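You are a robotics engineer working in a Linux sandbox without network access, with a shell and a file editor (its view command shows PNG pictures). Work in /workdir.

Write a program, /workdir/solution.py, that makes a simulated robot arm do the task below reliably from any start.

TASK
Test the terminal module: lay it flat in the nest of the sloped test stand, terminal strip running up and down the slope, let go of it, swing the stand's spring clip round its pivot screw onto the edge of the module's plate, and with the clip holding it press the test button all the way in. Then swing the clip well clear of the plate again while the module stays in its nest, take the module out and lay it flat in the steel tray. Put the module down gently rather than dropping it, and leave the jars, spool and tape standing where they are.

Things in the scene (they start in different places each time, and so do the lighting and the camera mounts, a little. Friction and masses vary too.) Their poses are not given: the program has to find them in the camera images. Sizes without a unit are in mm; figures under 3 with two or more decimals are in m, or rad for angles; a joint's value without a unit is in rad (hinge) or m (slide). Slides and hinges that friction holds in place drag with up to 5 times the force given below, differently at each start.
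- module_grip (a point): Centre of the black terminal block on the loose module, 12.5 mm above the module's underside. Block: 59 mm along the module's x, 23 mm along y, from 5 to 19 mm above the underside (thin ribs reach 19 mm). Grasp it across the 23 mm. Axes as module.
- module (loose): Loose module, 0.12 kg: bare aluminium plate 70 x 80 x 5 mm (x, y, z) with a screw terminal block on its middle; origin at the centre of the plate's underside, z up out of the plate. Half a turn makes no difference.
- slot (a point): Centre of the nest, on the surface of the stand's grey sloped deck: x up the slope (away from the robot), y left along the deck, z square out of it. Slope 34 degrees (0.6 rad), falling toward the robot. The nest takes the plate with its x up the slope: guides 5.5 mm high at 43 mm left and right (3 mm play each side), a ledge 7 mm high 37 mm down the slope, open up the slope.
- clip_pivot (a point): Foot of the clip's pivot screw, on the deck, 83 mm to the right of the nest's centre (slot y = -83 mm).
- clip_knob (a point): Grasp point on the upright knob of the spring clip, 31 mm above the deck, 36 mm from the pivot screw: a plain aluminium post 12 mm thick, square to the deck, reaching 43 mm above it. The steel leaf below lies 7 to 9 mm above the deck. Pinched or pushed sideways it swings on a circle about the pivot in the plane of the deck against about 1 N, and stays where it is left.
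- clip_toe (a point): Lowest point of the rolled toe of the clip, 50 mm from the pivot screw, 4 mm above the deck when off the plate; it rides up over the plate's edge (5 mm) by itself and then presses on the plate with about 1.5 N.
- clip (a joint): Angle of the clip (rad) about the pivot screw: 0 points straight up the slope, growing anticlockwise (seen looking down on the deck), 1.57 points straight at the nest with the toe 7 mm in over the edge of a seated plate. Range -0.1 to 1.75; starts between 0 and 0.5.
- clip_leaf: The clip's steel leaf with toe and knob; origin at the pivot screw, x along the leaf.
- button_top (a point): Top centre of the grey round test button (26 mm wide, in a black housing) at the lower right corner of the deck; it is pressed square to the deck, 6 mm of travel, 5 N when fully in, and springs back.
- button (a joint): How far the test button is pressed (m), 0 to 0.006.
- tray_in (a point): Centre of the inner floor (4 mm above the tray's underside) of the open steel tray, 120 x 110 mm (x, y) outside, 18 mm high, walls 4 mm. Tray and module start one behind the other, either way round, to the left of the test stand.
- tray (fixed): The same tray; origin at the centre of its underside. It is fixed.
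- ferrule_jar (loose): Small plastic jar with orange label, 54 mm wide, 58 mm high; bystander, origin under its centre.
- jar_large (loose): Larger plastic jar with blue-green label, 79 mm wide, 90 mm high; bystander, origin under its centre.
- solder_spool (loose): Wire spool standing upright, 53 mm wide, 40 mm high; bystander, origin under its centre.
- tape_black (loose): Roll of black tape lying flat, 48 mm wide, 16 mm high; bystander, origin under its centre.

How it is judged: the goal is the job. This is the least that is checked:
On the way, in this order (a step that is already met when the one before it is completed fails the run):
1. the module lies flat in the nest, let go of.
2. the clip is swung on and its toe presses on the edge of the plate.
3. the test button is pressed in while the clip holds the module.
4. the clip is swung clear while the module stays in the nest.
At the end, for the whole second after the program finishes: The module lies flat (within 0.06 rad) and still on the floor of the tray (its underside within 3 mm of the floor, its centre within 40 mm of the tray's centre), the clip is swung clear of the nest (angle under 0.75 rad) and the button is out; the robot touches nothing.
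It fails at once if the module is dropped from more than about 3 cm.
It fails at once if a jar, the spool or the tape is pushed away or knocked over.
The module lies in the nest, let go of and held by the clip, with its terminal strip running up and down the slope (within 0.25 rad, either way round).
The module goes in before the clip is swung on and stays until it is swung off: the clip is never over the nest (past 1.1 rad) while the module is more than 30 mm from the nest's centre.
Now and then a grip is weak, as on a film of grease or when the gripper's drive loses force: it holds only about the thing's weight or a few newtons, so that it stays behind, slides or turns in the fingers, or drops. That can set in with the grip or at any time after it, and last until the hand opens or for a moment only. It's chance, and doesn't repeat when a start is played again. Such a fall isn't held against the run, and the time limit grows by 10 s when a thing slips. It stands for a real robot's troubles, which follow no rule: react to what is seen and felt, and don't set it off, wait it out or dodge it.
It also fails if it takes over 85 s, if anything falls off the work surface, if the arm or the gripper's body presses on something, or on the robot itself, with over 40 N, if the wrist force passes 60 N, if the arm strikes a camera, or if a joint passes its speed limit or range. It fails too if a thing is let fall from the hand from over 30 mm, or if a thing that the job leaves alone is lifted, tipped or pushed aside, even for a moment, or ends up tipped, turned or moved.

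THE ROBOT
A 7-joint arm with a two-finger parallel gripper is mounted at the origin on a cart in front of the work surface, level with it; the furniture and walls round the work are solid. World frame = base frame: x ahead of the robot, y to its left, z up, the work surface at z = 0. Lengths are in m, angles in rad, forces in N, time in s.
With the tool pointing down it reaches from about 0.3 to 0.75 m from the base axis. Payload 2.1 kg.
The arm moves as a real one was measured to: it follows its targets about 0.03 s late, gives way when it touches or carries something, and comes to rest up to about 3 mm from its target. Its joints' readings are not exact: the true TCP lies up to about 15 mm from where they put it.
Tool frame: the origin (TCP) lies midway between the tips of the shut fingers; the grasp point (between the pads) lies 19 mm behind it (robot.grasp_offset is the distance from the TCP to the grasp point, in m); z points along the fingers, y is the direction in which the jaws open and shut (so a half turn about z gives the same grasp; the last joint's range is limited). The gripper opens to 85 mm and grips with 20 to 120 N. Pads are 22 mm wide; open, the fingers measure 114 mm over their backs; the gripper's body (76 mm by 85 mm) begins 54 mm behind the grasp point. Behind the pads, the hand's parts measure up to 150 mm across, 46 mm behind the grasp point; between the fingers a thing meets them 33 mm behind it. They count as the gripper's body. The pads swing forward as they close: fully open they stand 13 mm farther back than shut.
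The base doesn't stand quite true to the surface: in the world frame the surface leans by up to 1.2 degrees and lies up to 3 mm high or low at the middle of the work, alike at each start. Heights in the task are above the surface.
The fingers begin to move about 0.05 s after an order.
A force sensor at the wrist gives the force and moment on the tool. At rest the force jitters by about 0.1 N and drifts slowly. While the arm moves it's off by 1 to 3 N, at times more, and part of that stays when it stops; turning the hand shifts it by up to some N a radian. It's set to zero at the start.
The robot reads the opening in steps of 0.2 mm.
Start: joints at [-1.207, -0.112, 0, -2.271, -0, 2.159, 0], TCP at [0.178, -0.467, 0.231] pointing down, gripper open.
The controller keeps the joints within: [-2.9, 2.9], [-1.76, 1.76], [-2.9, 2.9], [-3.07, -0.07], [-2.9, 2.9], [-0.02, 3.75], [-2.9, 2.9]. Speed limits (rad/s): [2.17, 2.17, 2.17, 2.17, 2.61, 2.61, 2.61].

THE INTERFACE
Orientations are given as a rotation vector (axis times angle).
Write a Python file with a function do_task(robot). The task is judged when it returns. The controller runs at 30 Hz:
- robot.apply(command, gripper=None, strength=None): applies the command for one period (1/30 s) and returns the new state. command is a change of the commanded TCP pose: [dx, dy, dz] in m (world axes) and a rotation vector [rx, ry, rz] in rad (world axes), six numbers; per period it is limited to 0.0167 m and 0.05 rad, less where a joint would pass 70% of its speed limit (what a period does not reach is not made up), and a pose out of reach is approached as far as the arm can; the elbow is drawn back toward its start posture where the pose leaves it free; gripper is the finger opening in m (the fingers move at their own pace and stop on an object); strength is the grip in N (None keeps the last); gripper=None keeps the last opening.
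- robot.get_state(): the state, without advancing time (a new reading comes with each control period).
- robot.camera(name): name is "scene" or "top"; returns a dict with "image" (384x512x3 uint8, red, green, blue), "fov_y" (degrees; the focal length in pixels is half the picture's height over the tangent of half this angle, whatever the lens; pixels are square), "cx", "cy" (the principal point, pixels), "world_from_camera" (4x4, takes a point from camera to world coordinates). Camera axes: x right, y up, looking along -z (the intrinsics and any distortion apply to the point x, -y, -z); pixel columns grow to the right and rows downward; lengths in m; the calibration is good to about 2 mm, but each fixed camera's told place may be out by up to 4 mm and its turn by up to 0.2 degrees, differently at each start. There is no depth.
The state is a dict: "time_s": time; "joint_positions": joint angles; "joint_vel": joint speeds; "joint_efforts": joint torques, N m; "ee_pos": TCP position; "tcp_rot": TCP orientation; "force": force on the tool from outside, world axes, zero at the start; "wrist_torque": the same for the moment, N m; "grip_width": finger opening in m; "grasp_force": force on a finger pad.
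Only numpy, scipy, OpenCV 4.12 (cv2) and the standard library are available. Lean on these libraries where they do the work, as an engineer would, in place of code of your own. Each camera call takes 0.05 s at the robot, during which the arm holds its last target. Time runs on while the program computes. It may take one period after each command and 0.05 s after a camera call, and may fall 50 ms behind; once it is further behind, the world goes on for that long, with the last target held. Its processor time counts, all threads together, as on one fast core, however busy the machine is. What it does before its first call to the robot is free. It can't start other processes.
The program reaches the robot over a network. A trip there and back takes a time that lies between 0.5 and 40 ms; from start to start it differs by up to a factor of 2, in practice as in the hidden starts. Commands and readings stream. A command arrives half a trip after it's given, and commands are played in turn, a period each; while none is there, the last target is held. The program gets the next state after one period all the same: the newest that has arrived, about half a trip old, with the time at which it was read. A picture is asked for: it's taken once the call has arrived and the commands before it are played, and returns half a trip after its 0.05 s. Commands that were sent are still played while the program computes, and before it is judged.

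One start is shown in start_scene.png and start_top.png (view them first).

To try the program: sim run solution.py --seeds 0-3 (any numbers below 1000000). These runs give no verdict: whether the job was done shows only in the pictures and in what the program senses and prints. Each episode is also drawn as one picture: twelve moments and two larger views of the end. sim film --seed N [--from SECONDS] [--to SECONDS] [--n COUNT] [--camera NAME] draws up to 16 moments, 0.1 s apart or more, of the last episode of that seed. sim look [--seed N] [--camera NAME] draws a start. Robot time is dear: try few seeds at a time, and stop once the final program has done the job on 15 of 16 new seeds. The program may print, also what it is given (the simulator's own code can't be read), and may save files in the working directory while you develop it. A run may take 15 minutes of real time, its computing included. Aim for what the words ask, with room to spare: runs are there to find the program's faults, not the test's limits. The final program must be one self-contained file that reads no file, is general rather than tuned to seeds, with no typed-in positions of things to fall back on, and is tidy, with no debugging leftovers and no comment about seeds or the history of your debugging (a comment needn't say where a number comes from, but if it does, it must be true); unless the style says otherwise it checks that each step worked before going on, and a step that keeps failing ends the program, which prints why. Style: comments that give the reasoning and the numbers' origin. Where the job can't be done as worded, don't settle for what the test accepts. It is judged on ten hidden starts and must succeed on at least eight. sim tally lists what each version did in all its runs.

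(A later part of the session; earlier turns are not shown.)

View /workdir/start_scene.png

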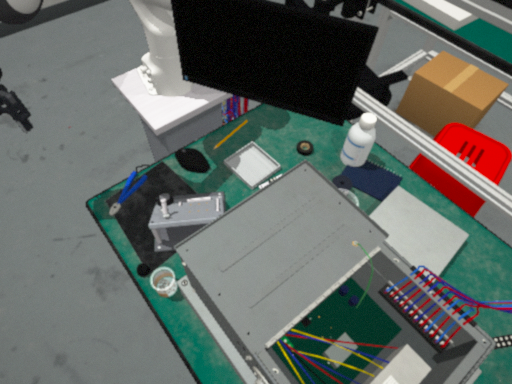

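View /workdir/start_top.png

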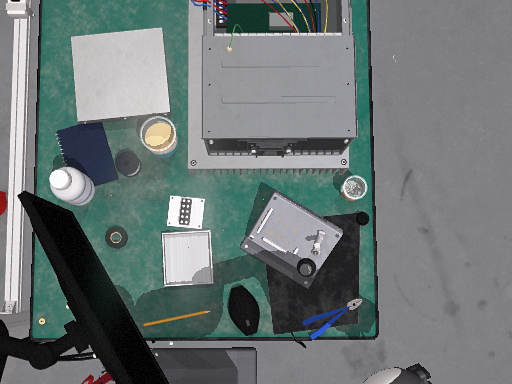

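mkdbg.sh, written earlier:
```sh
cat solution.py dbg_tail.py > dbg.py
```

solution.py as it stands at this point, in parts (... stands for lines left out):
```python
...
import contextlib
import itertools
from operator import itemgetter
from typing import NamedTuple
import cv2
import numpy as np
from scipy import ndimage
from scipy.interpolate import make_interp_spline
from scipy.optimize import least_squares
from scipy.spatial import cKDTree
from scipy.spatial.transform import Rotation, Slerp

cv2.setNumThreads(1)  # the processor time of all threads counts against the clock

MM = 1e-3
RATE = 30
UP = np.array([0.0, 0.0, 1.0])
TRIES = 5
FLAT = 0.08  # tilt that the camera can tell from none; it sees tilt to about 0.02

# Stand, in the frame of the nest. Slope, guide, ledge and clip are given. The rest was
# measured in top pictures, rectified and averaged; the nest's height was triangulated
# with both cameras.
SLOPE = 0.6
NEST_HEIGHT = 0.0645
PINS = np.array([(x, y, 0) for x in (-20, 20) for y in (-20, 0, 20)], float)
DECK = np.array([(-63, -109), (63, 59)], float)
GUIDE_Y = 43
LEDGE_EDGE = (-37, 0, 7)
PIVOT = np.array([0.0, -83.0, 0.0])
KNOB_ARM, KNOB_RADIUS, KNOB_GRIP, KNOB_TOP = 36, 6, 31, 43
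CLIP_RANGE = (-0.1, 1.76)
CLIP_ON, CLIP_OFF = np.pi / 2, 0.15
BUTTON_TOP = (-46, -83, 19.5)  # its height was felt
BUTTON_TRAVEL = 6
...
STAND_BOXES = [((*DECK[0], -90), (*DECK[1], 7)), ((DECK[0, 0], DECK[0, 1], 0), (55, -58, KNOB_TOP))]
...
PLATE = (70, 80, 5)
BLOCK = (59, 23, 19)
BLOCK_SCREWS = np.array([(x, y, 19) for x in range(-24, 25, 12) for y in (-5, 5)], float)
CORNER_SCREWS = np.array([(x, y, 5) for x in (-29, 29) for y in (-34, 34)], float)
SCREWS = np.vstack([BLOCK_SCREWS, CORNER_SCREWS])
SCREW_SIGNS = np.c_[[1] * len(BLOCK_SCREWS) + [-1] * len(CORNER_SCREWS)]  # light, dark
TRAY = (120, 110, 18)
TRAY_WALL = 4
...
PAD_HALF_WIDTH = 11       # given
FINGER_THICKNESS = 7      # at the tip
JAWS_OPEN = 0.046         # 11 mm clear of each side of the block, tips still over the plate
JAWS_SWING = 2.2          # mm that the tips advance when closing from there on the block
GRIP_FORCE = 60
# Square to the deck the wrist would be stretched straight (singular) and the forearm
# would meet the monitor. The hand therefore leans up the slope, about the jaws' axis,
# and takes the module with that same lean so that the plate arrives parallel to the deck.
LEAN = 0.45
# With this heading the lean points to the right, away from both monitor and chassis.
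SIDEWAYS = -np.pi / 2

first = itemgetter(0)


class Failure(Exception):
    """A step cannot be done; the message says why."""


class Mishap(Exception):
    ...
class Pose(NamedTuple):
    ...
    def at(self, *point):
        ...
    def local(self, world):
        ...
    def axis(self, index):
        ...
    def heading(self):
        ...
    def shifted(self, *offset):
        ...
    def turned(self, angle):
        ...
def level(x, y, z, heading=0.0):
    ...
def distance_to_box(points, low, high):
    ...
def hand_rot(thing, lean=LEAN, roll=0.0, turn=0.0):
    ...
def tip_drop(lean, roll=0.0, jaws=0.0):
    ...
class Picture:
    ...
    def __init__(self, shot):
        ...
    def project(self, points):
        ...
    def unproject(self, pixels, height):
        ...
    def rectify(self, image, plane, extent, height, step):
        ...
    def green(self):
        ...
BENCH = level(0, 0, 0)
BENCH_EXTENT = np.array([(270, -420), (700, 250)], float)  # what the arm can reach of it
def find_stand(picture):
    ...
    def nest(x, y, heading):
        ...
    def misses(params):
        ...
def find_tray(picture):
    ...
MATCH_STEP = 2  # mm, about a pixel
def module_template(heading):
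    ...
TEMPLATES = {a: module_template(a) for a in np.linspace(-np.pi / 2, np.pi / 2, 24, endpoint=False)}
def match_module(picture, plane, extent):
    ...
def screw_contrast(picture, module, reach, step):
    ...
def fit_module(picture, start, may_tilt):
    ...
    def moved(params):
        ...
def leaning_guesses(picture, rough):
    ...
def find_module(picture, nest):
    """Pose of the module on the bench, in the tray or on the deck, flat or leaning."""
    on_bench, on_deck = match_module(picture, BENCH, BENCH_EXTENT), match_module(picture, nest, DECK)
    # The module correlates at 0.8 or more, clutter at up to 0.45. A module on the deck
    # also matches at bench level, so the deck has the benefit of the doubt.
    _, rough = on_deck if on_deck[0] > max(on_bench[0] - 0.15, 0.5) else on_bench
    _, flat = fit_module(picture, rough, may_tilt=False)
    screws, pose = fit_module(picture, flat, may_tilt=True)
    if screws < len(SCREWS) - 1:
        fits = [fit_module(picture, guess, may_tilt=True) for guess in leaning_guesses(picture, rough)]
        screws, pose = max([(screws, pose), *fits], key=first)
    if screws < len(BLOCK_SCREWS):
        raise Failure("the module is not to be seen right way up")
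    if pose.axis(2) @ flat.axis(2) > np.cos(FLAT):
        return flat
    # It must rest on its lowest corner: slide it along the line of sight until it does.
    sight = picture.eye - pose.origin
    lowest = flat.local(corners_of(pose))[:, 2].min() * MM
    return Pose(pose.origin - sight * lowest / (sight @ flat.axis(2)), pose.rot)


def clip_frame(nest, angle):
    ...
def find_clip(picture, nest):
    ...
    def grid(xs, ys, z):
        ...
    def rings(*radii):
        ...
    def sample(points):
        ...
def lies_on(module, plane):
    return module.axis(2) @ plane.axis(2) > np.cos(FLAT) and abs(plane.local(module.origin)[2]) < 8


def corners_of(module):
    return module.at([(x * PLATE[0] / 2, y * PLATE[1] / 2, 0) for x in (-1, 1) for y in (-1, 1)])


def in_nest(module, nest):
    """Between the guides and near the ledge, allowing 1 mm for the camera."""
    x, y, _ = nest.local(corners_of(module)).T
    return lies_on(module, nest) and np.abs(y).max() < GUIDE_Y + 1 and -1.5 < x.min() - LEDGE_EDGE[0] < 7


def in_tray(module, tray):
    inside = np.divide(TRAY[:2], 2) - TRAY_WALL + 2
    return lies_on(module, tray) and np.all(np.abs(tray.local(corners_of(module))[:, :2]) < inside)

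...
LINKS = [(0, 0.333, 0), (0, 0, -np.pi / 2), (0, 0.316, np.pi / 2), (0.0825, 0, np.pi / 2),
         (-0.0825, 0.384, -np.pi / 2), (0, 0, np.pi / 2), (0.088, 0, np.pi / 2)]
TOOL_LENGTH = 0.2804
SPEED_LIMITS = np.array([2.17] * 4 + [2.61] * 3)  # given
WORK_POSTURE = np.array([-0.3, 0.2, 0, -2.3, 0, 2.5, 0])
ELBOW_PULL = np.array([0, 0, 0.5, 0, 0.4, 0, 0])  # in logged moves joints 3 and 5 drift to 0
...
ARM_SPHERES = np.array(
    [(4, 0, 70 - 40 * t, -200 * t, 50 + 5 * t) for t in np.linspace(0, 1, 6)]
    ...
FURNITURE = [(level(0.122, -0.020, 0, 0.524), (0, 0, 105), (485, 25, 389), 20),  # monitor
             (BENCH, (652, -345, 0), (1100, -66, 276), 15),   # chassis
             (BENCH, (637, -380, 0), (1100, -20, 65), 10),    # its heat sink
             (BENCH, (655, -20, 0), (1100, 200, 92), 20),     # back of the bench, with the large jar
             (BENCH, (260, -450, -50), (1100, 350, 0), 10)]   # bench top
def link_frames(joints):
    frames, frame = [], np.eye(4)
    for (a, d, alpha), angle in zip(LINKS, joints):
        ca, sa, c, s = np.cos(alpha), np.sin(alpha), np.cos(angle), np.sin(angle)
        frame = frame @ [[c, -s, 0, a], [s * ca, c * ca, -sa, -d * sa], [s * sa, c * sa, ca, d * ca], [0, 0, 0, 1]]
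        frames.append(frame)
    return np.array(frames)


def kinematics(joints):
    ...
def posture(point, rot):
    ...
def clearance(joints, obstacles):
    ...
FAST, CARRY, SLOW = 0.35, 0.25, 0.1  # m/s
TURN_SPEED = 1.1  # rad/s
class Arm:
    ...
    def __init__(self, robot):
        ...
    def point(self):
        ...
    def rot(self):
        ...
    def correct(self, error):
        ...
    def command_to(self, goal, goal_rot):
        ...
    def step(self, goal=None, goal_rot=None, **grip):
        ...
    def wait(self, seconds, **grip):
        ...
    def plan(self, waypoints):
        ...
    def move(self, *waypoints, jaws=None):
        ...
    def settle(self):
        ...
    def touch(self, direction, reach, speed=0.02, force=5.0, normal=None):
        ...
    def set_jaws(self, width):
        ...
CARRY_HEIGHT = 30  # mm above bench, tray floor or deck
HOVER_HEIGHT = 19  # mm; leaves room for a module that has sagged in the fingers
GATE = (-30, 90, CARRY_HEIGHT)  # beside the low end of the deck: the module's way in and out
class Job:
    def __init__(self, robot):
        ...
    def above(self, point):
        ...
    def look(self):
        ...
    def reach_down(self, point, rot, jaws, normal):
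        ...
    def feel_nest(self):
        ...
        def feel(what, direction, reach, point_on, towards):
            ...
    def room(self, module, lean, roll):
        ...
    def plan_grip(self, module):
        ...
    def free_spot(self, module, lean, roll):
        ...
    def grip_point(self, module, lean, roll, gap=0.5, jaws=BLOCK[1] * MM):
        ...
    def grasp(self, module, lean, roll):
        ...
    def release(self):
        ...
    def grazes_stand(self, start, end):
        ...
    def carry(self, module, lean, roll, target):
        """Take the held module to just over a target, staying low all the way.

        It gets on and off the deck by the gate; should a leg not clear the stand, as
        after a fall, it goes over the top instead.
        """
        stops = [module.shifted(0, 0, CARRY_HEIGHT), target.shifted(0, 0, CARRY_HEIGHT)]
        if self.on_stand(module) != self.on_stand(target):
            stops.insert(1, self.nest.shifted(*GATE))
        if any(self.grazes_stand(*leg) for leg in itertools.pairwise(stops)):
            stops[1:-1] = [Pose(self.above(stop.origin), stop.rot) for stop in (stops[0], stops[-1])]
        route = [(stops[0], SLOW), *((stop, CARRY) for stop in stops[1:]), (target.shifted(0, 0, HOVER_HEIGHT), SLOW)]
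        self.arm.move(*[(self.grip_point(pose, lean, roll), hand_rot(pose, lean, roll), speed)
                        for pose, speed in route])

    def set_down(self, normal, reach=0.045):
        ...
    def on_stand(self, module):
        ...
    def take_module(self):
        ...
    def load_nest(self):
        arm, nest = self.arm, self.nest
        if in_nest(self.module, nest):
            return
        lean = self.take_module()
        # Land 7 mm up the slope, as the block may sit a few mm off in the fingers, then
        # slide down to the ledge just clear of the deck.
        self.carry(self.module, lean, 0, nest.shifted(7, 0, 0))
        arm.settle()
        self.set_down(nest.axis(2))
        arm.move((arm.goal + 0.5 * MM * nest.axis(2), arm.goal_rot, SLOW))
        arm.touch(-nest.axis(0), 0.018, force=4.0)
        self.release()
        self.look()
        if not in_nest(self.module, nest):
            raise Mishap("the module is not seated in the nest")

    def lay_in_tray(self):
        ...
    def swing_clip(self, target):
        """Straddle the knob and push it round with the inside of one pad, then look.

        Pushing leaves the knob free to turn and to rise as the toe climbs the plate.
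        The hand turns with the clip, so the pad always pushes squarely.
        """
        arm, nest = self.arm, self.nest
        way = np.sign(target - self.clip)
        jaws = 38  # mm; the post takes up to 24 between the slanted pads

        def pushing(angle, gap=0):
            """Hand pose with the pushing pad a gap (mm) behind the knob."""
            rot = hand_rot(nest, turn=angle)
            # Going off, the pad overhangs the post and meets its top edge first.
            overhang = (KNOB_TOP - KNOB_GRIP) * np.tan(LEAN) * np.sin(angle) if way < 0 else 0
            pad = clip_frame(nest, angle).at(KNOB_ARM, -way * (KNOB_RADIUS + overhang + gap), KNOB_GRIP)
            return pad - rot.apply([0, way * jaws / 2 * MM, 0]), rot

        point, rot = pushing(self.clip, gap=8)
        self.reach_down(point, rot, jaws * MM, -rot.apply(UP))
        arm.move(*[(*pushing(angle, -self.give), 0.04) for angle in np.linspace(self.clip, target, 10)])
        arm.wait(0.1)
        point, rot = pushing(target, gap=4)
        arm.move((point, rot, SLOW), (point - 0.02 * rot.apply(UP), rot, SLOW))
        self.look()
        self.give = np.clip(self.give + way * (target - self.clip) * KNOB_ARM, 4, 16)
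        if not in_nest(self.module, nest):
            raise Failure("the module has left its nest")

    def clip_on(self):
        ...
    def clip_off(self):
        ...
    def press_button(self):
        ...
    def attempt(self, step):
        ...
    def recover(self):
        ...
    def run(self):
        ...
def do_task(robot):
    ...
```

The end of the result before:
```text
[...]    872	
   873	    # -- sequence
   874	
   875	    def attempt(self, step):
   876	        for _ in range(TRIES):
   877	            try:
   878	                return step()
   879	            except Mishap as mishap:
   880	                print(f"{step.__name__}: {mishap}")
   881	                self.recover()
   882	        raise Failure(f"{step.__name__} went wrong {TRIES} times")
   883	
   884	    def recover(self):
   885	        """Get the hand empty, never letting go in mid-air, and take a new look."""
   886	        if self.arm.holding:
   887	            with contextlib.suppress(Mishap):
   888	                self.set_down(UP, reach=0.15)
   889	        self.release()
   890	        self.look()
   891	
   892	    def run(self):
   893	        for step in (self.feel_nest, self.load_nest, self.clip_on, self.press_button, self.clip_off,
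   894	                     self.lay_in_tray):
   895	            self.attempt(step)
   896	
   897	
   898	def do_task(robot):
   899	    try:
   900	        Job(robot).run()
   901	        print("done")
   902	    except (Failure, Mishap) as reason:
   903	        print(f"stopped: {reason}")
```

```bash
cd /workdir && cp solution.py solution_prev.py && python3 - <<'E'
s=open('solution.py').read()
def rep(a,b):
    global s
    assert s.count(a)==1,a
    s=s.replace(a,b)
rep('''def in_nest(module, nest):
    """Between the guides and near the ledge, allowing 1 mm for the camera."""
    x, y, _ = nest.local(corners_of(module)).T
    return lies_on(module, nest) and np.abs(y).max() < GUIDE_Y + 1 and -1.5 < x.min() - LEDGE_EDGE[0] < 7
''','''def in_nest(module, nest, slack=1.2):
    """Between the guides and near the ledge, allowing some slack (mm) for the camera."""
    x, y, _ = nest.local(corners_of(module)).T
    return lies_on(module, nest) and np.abs(y).max() < GUIDE_Y + slack and -slack < x.min() - LEDGE_EDGE[0] < 7
''')
rep('''        if not in_nest(self.module, nest):
            raise Failure("the module has left its nest")''','''        # The toe drives the plate hard against a guide, so none of the play is left here.
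        if not in_nest(self.module, nest, slack=3):
            raise Failure("the module has left its nest")''')
rep('''first = itemgetter(0)
''','''first = itemgetter(0)  # sorts (score, thing) pairs by their score alone
''')
rep('''        frame = frame @ [[c, -s, 0, a], [s * ca, c * ca, -sa, -d * sa], [s * sa, c * sa, ca, d * ca], [0, 0, 0, 1]]
''','''        frame = frame @ [[c, -s, 0, a], [s * ca, c * ca, -sa, -d * sa],
                         [s * sa, c * sa, ca, d * ca], [0, 0, 0, 1]]
''')
rep('''        route = [(stops[0], SLOW), *((stop, CARRY) for stop in stops[1:]), (target.shifted(0, 0, HOVER_HEIGHT), SLOW)]
''','''        route = [(stops[0], SLOW), *((stop, CARRY) for stop in stops[1:]),
                 (target.shifted(0, 0, HOVER_HEIGHT), SLOW)]
''')
open('solution.py','w').write(s)
E
awk 'length>112{print FILENAME": "FNR": "length}' solution.py; cat dbg_tail.py; cat mkdbg.sh; sim --help 2>&1 | head -30
```

```text

# ---- development wrapper
import pickle
_LOG=[];_PICS=[];_TAG=['']
class _Proxy:
    def __init__(s,r): s.r=r
    def get_state(s): return s.r.get_state()
    def apply(s,c,**k):
        st=s.r.apply(c,**k); _LOG.append(dict(st,c=np.array(c),tag=_TAG[0])); return st
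    def camera(s,n):
        c=s.r.camera(n); _PICS.append((_TAG[0],s.r.get_state()['time_s'],c)); return c
def _wrap(cls,name,post=None):
    f=getattr(cls,name)
    def g(self,*a,**k):
        old=_TAG[0];_TAG[0]=old+'/'+name; n=len(_LOG)
        try:
            r=f(self,*a,**k)
            if post: print('%5.1f'%_LOG[-1]['time_s'],_TAG[0],post(self,r,_LOG[n:]))
            return r
        finally: _TAG[0]=old
    g.__name__=name; setattr(cls,name,g)
_J=[]
def _t(a,r,L):
    F=np.array([l['force'] for l in L]); j=_J[0]
    return (None if r is None else (j.nest.local(r) if r[2]>0.03 else r*1e3).round(1)),'dF %.0f'%np.linalg.norm(F-F[0],axis=1).max()
_wrap(Arm,'touch',_t)
_wrap(Job,'feel_nest',lambda j,r,L:(j.arm.offset*1e3).round(1))
_wrap(Job,'grasp',lambda j,r,L:(round(j.arm.state['grip_width']*1e3,1),round(j.arm.state['grasp_force'],1)))
_wrap(Job,'plan_grip',lambda j,r,L:(r[0][0].origin.round(3),round(r[0][0].heading,2),r[0][1:],r[1]))
_wrap(Job,'look',lambda j,r,L:'clip %.2f nest %s %.3f tray %s tilt %s'%(j.clip,j.nest.local(j.module.origin).round(1),(j.nest.rot.inv()*j.module.rot).as_rotvec()[2],j.tray.local(j.module.origin).round(1),j.module.axis(2).round(2)))
for _n in ('load_nest','clip_on','clip_off','press_button','lay_in_tray','carry','release','recover'): _wrap(Job,_n)
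def do_task(robot):
    try:
        j=Job(_Proxy(robot)); _J.append(j); j.run(); print('done')
    except (Failure,Mishap) as e: print('stopped:',e)
    finally:
        tag=int(_PICS[0][2]['world_from_camera'][0,3]*1e7)
        if _LOG and _J:
            cl=[(round(float(clearance(l['joint_positions'],j.obstacles))),round(l['time_s'],1),l['tag']) for l in _LOG[::4]]
            print('log',tag,'min clearance',min(cl),'min q1 %.2f'%min(l['joint_positions'][0] for l in _LOG[60:]))
        pickle.dump(dict(log=_LOG,pics=_PICS,nest=tuple(j.nest),offset=j.arm.offset),open('/workdir/data/run_%d.pkl'%tag,'wb'))
cat solution.py dbg_tail.py > dbg.py
usage: sim [-h] {run,look,film,tally} ...

positional arguments:
  {run,look,film,tally}

options:
  -h, --help            show this help message and exit
```

```bash
cd /workdir && ls -t data/run_*.pkl | head -30; cat > tilt.py <<'E'
import pickle,glob,numpy as np,solution as S
from solution import *
for f in sorted(glob.glob('data/run_*.pkl')):
    try: d=pickle.load(open(f,'rb'))
    except Exception as e: print(f,e); continue
    P=[Picture(c) for _,_,c in d['pics'] if abs(c['world_from_camera'][0,3]-d['pics'][0][2]['world_from_camera'][0,3])<1e-6]
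    nest=find_stand(P[0]); tray=find_tray(P[0]); out=[]
    for p in P:
        try: m=find_module(p,nest)
        except Failure: continue
        n,pose=fit_module(p,m,True)
        if in_nest(m,nest,3):
            v=nest.rot.inv().apply(pose.axis(2)); c=nest.local(corners_of(m)); out.append('N(%.3f,%.3f|%.1f,%.1f)'%(v[0],v[1],np.abs(c[:,1]).max(),c[:,0].min()))
        elif lies_on(m,BENCH) or lies_on(m,tray):
            v=pose.axis(2); out.append('%s(%.3f,%.3f)'%('T' if in_tray(m,tray) else 'B',v[0],v[1]))
    print(f[9:-4],' '.join(out))
E
python3 tilt.py
```

```text
data/run_3612687.pkl
data/run_3516239.pkl
data/run_3525984.pkl
data/run_3750369.pkl
data/run_3766239.pkl
data/run_3489778.pkl
3489778 B(0.017,0.013) B(-0.002,0.007) B(0.016,0.020) N(-0.015,-0.008|40.1,-37.2) N(-0.008,-0.004|42.9,-37.4) N(-0.011,-0.005|42.9,-37.4) N(-0.012,-0.015|42.8,-37.4) N(-0.011,-0.016|42.8,-37.4) N(-0.011,-0.015|42.8,-37.4) N(-0.011,-0.015|42.8,-37.4) N(-0.012,-0.015|42.8,-37.4) N(-0.011,-0.015|42.8,-37.4)
3516239 B(-0.003,-0.004) N(-0.019,-0.015|40.8,-37.3) N(-0.018,-0.027|41.1,-37.4)
3525984 B(0.004,0.006) N(-0.024,-0.005|41.0,-37.4) T(-0.008,0.006) B(0.004,-0.005) N(-0.023,-0.008|41.9,-37.4) N(-0.020,-0.007|41.4,-37.5)
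3612687 B(0.018,-0.000) N(-0.022,-0.007|40.2,-37.5) T(-0.009,-0.009)
3750369 B(0.005,-0.008) N(-0.016,-0.018|40.9,-37.2) N(-0.020,-0.016|42.9,-37.3) N(-0.021,-0.017|42.9,-37.3) T(-0.011,-0.008)
3766239 B(-0.001,-0.017) N(-0.020,-0.021|40.6,-37.3) N(-0.011,-0.011|42.9,-37.4) N(-0.013,-0.009|42.9,-37.5) T(-0.034,-0.018)
```

```bash
cd /workdir && python3 - <<'E'
s=open('solution.py').read()
def rep(a,b):
    global s
    assert s.count(a)==1,a
    s=s.replace(a,b)
rep('''FLAT = 0.08  # tilt that the camera can tell from none; it sees tilt to about 0.02
''','''# Tilts below these count as none. A flat module seems tilted by up to 0.04 in a picture,
# one that rests on a guide of the nest is tilted by 0.07 and on the tray's wall by 0.17.
FLAT_ON_DECK, FLAT_ON_BENCH = 0.05, 0.08
''')
rep('''    _, rough = on_deck if on_deck[0] > max(on_bench[0] - 0.15, 0.5) else on_bench
''','''    if on_deck[0] > max(on_bench[0] - 0.15, 0.5):
        rough, least_tilt = on_deck[1], FLAT_ON_DECK
    else:
        rough, least_tilt = on_bench[1], FLAT_ON_BENCH
''')
rep("flat.axis(2) > np.cos(FLAT):","flat.axis(2) > np.cos(least_tilt):")
rep('''    return module.axis(2) @ plane.axis(2) > np.cos(FLAT) and abs(plane.local(module.origin)[2]) < 8
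''','''    return module.axis(2) @ plane.axis(2) > np.cos(FLAT_ON_DECK) and abs(plane.local(module.origin)[2]) < 8
''')
rep('''def in_nest(module, nest, slack=1.2):
    """Between the guides and near the ledge, allowing some slack (mm) for the camera."""
    x, y, _ = nest.local(corners_of(module)).T
    return lies_on(module, nest) and np.abs(y).max() < GUIDE_Y + slack and -slack < x.min() - LEDGE_EDGE[0] < 7
''','''def in_nest(module, nest):
    """Between the guides and near the ledge, allowing a good 1 mm for the camera."""
    x, y, _ = nest.local(corners_of(module)).T
    return lies_on(module, nest) and np.abs(y).max() < GUIDE_Y + 1 and -1.5 < x.min() - LEDGE_EDGE[0] < 7
''')
rep('''        # The toe drives the plate hard against a guide, so none of the play is left here.
        if not in_nest(self.module, nest, slack=3):
''','''        # A seated plate is at most 4 mm off the centre, in a corner of its play.
        if np.linalg.norm(nest.local(self.module.origin)) > 7:
''')
open('solution.py','w').write(s)
E
grep -n "FLAT" solution.py; python3 tilt.py | cut -c1-150; sim run solution.py --seeds 100-103
```

```text
33:FLAT_ON_DECK, FLAT_ON_BENCH = 0.05, 0.08
307:        rough, least_tilt = on_deck[1], FLAT_ON_DECK
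309:        rough, least_tilt = on_bench[1], FLAT_ON_BENCH
363:    return module.axis(2) @ plane.axis(2) > np.cos(FLAT_ON_DECK) and abs(plane.local(module.origin)[2]) < 8
seed 100: ran (44.82 s, 0.12 s of it while the program computed)
  peaks (forces smoothed over 0.04 s; joint_speed as a share of its limit): {'wrist_N': 14.32, 'joint_speed': 0.62}
  printed:
    done
seed 101: ran (56.71 s, 0.3 s of it while the program computed)
  peaks (forces smoothed over 0.04 s; joint_speed as a share of its limit): {'wrist_N': 14.49, 'joint_speed': 0.72}
  printed:
    load_nest: the module slipped out of the fingers
    done
seed 102: ran (50.25 s, 0.45 s of it while the program computed)
  peaks (forces smoothed over 0.04 s; joint_speed as a share of its limit): {'wrist_N': 15.57, 'joint_speed': 0.62}
  printed:
    done
seed 103: ran (43.36 s, 0.08 s of it while the program computed)
  peaks (forces smoothed over 0.04 s; joint_speed as a share of its limit): {'wrist_N': 14.69, 'joint_speed': 0.6}
  printed:
    done
seed 100 drawn, picture: /workdir/pics/film_39_100.png
seed 101 drawn, picture: /workdir/pics/film_39_101.png
seed 102 drawn, picture: /workdir/pics/film_39_102.png
seed 103 drawn, picture: /workdir/pics/film_39_103.png
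4 run
Traceback (most recent call last):
  File "/workdir/tilt.py", line 12, in <module>
    if in_nest(m,nest,3):
       ~~~~~~~^^^^^^^^^^
TypeError: in_nest() takes 2 positional arguments but 3 were given
```

View /workdir/pics/film_39_100.png

View /workdir/pics/film_39_101.png

View /workdir/pics/film_39_102.png

View /workdir/pics/film_39_103.png

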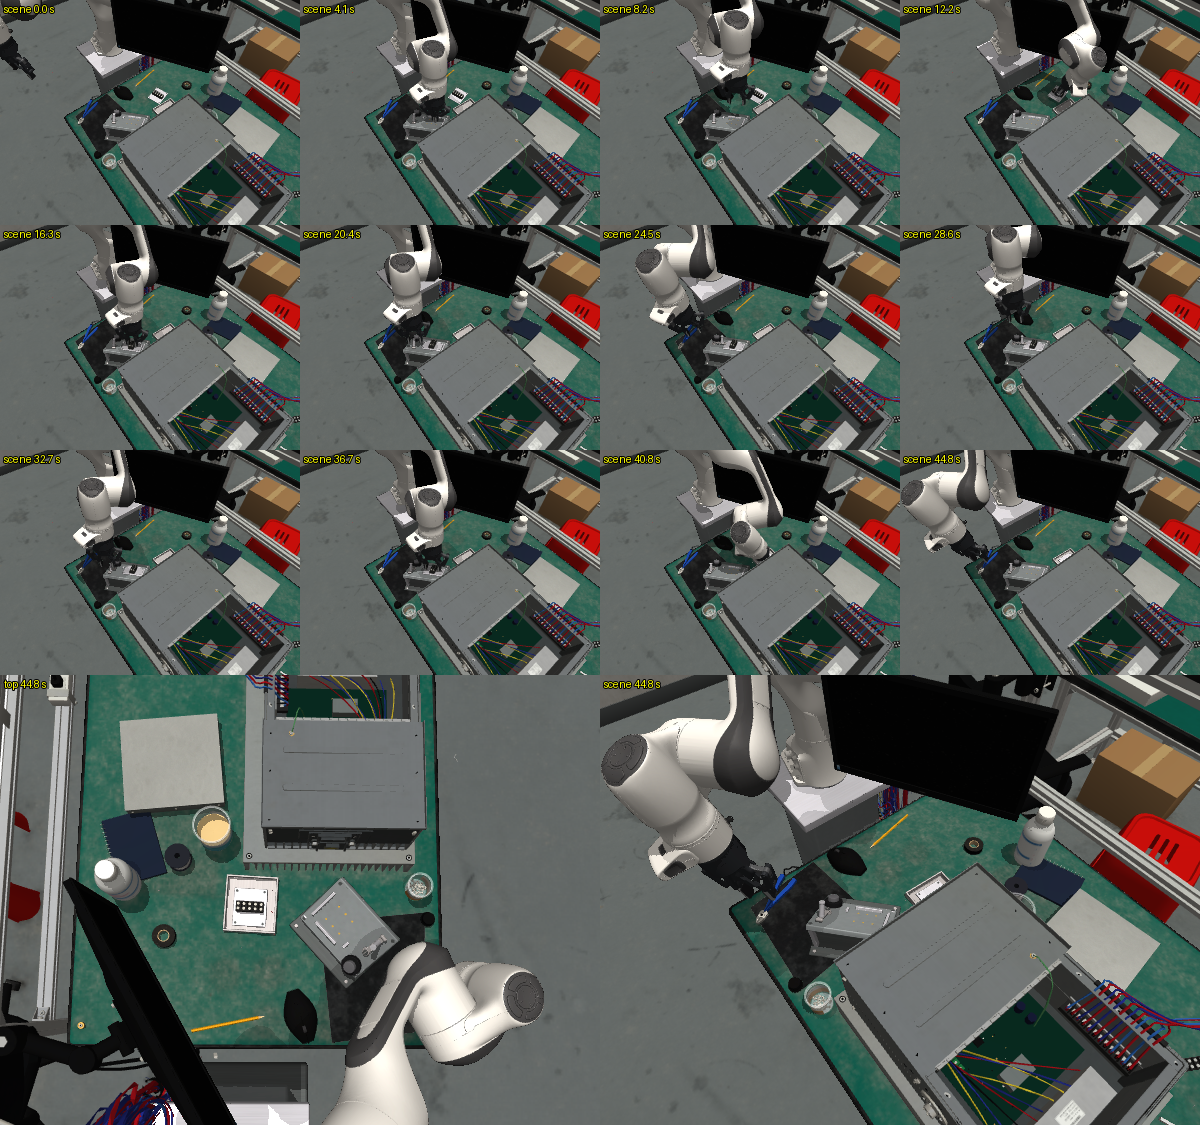

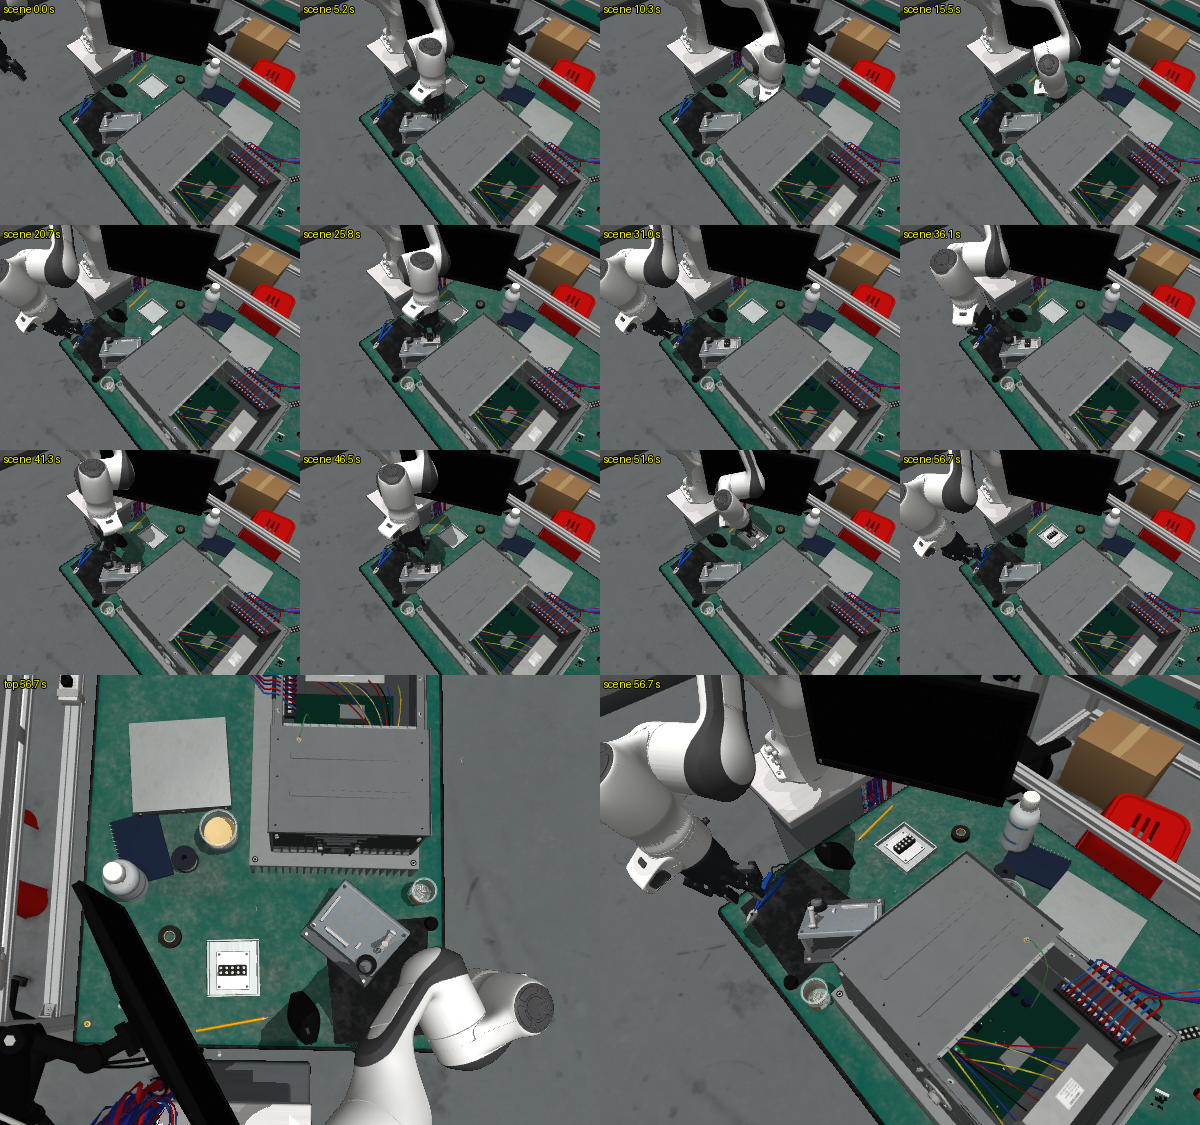

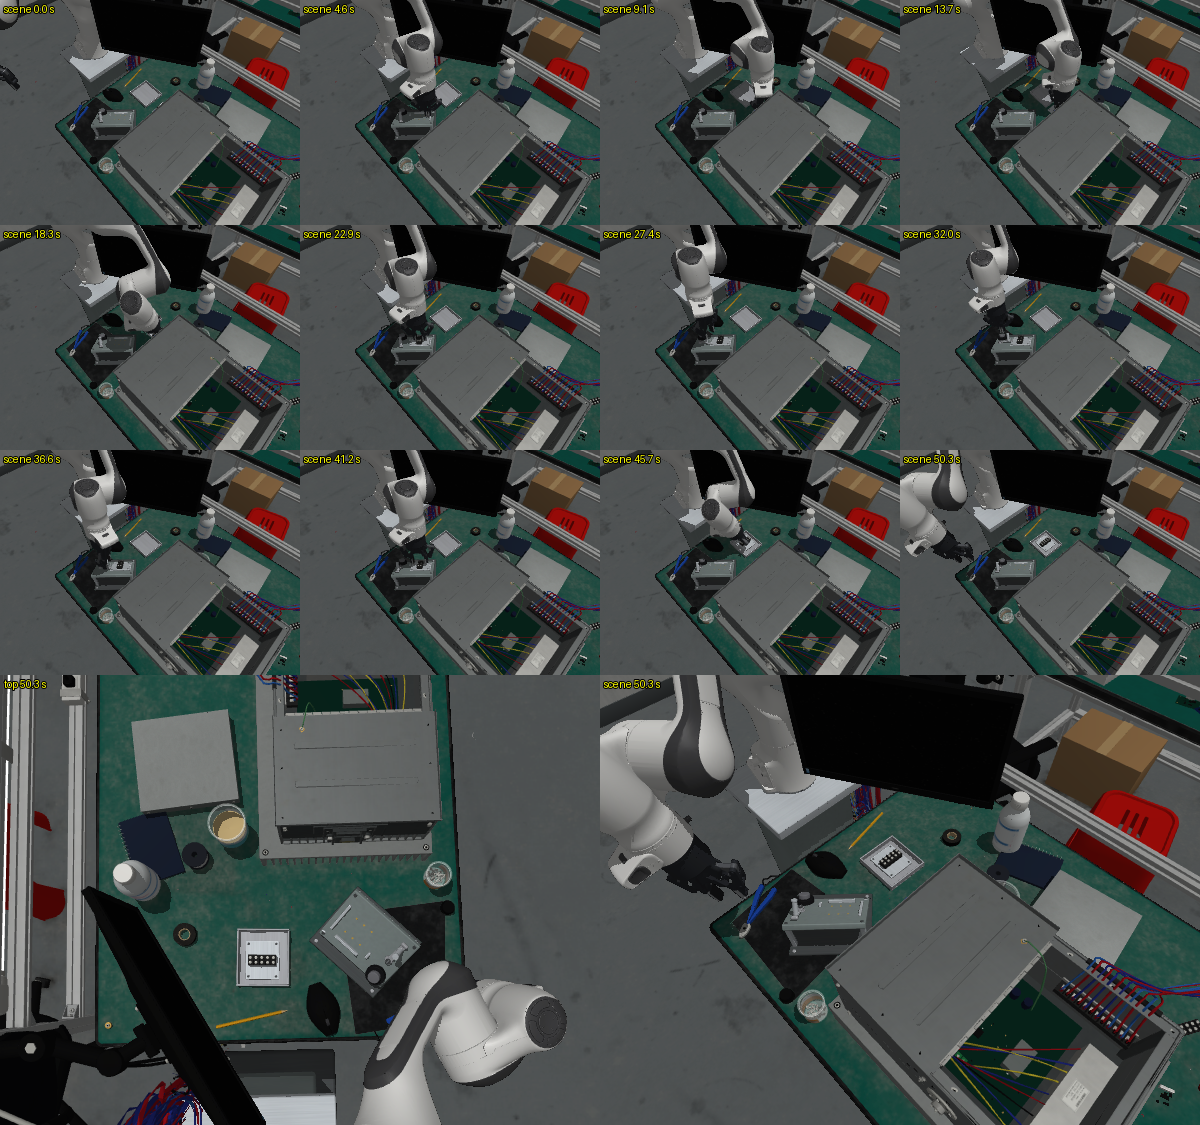

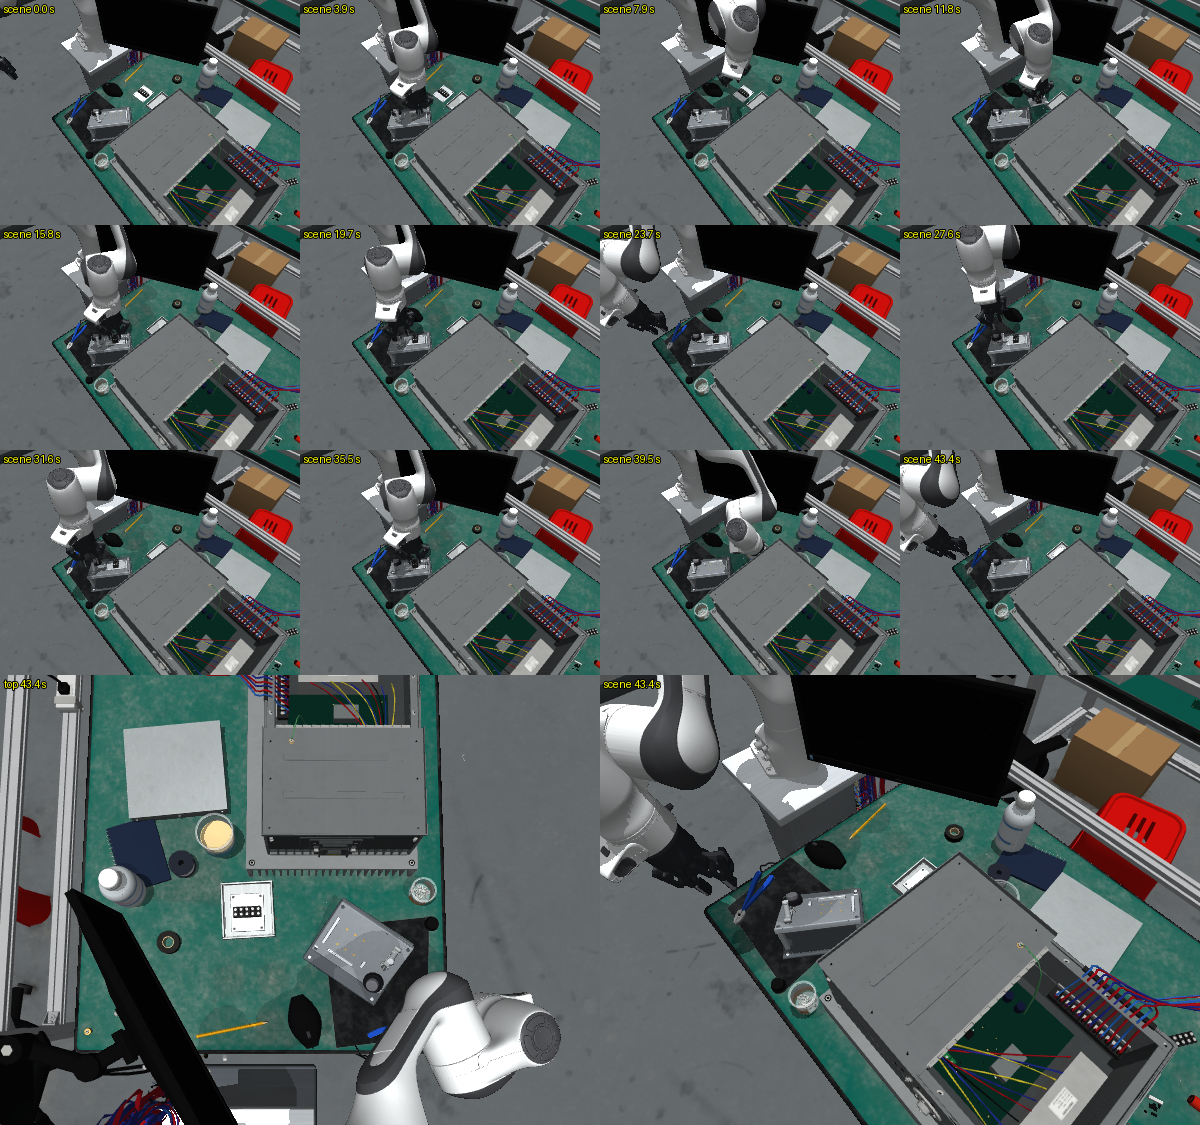

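```bash
cd /workdir && sim run solution.py --seeds 104-107
```

```text
seed 104: ran (43.4 s)
  peaks (forces smoothed over 0.04 s; joint_speed as a share of its limit): {'wrist_N': 14.03, 'joint_speed': 0.62}
  printed:
    done
seed 105: ran (49.83 s, 0.33 s of it while the program computed)
  peaks (forces smoothed over 0.04 s; joint_speed as a share of its limit): {'wrist_N': 15.01, 'joint_speed': 0.65}
  printed:
    done
seed 106: ran (1.46 s, 0.08 s of it while the program computed)
  peaks (forces smoothed over 0.04 s; joint_speed as a share of its limit): {'wrist_N': 0.04, 'joint_speed': 0.0}
  printed:
    stopped: the clip is not to be seen
seed 107: ran (50.91 s)
  peaks (forces smoothed over 0.04 s; joint_speed as a share of its limit): {'wrist_N': 14.42, 'joint_speed': 0.63}
  printed:
    done
seed 104 drawn, picture: /workdir/pics/film_43_104.png
seed 105 drawn, picture: /workdir/pics/film_43_105.png
seed 107 drawn, picture: /workdir/pics/film_43_107.png
4 run
```

```bash
cd /workdir && ls *.py; cat cap.py; cat tv.py; sim look --seed 106 --camera top
```

```text
cap.py
ch.py
cl.py
cl2.py
dbg.py
dbg_tail.py
dev.py
ed.py
ex1.py
ex2.py
fitc.py
geo.py
geo2.py
geo3.py
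kin.py
mock.py
nul.py
nul2.py
scen.py
scen_tail.py
solution.py
solution_prev.py
tc.py
tilt.py
tm.py
tm2.py
tm3.py
tr.py
tv.py
v2.py
vp.py
vq.py
import numpy as np, pickle, os, time, glob
def do_task(robot):
    s=robot.get_state()
    d={'state':s,'top':[robot.camera('top') for i in range(2)],'scene':[robot.camera('scene') for i in range(1)]}
    tag='%d'%int(d['top'][0]['world_from_camera'][0,3]*1e7)
    print(tag)
    pickle.dump(d,open('/workdir/data/cap_%s.pkl'%tag,'wb'))
from dev import load
from solution import *
import time
class Rb:
    def __init__(s,d): s.d=d
    def get_state(s): return s.d['state']
    def camera(s,n): return s.d[n][0]
for i in range(16):
    t0=time.process_time(); j=Job(Rb(load(i))); t1=time.process_time()
    (m,l,r),ok=j.plan_grip(j.module); t2=time.process_time()
    sp=None if ok else j.free_spot(m,l,r); t3=time.process_time()
    t=j.tray.turned(SIDEWAYS)
    print(i,m.origin[:2].round(3),round(m.heading,2),l,r,ok,'room %.0f'%j.room(m,l,r),None if ok else (sp.origin[:2].round(3),round(j.room(sp,l,r)),round(j.room(sp,LEAN,0))),'tray',j.tray.origin[:2].round(3),round(j.room(t,LEAN,0)),'nest',round(j.room(j.nest,LEAN,0)),np.diff([t0,t1,t2,t3]).round(2))
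picture: /workdir/pics/look_5.png
```

```bash
cd /workdir && cat dev.py; sim run cap.py --seeds 106 | tail -8
```

View /workdir/pics/look_5.png

```text
import pickle, numpy as np, cv2
from scipy.spatial.transform import Rotation as R
def load(i): return pickle.load(open('data/s%d.pkl'%i,'rb'))
def proj(c,P):
    T=c['world_from_camera']; f=192/np.tan(np.radians(c['fov_y'])/2)
    p=(np.asarray(P)-T[:3,3])@T[:3,:3]
    return np.stack([c['cx']+f*p[...,0]/-p[...,2], c['cy']-f*p[...,1]/-p[...,2]],-1)
def back(c,uv,z):
    T=c['world_from_camera']; f=192/np.tan(np.radians(c['fov_y'])/2); uv=np.asarray(uv,float)
    d=np.stack([(uv[...,0]-c['cx'])/f,-(uv[...,1]-c['cy'])/f,-np.ones(uv.shape[:-1])],-1)@T[:3,:3].T
    return T[:3,3]+d*((z-T[2,3])/d[...,2])[...,None]
def rect(c,o,Rm,xr,yr,res,img=None):
    xs=np.arange(xr[1],xr[0]-1e-9,-res); ys=np.arange(yr[1],yr[0]-1e-9,-res)
    X,Y=np.meshgrid(xs,ys,indexing='ij')
    uv=proj(c,o+X[...,None]*Rm[:,0]+Y[...,None]*Rm[:,1]).astype(np.float32)
    return cv2.remap(c['image'] if img is None else img,uv[...,0],uv[...,1],cv2.INTER_CUBIC)
seed 106: ran (1.52 s)
  peaks (forces smoothed over 0.04 s; joint_speed as a share of its limit): {'wrist_N': 0.04, 'joint_speed': 0.0}
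  printed:
    3434029
1 run
```

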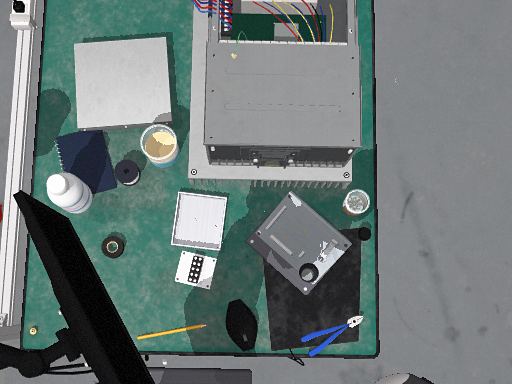

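```bash
cd /workdir && cp data/cap_3434029.pkl data/s16.pkl && cat > c1.py <<'E'
from dev import *
from solution import *
ims=[]
for i in list(range(17)):
    d=load(i); p=Picture(d['top'][0]); n=find_stand(p)
    im=rect(d['top'][0],n.at(0,0,9),n.rot.as_matrix(),(-.03,.075),(-.125,-.02),.00035)
    try: a=find_clip(p,n)
    except Failure: a=-9
    im=im.copy(); cv2.putText(im,'%d %.2f'%(i,a),(3,15),0,.5,(255,255,0),1)
    ims.append(im)
ims.append(ims[0]*0)
cv2.imwrite('z.png',np.vstack([np.hstack(ims[k:k+6]) for k in (0,6,12)])[...,::-1])
E
python3 c1.py
```

View /workdir/z.png

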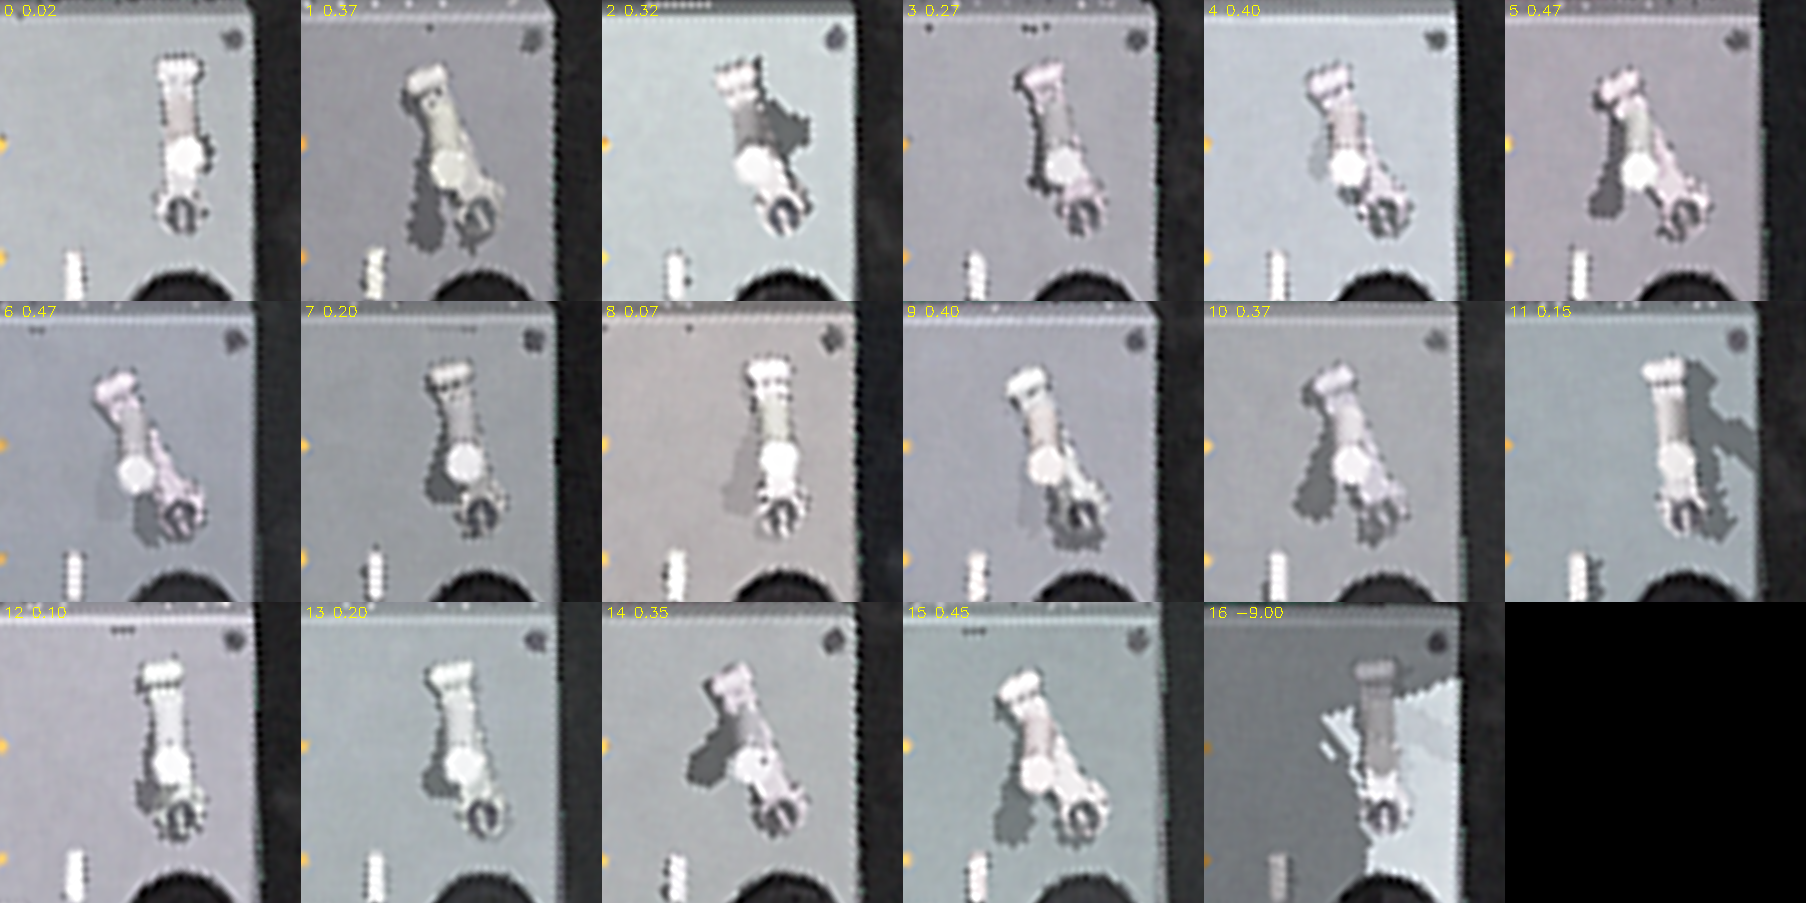

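```bash
cd /workdir && cat > c2.py <<'E'
from dev import *
from solution import *
ims=[]
for i in list(range(17)):
    d=load(i); p=Picture(d['top'][0]); n=find_stand(p)
    ch=np.log((p.rgb[...,0]+5)/(p.rgb[...,2]+5))
    im=rect(d['top'][0],n.at(0,0,9),n.rot.as_matrix(),(-.03,.075),(-.125,-.02),.00035,ch)
    im=np.clip(100+(im-np.median(im[:,:230]))*1000,0,255).astype(np.uint8)
    ims.append(im)
ims.append(ims[0]*0)
cv2.imwrite('z.png',np.vstack([np.hstack(ims[k:k+6]) for k in (0,6,12)]))
E
python3 c2.py
```

View /workdir/z.png

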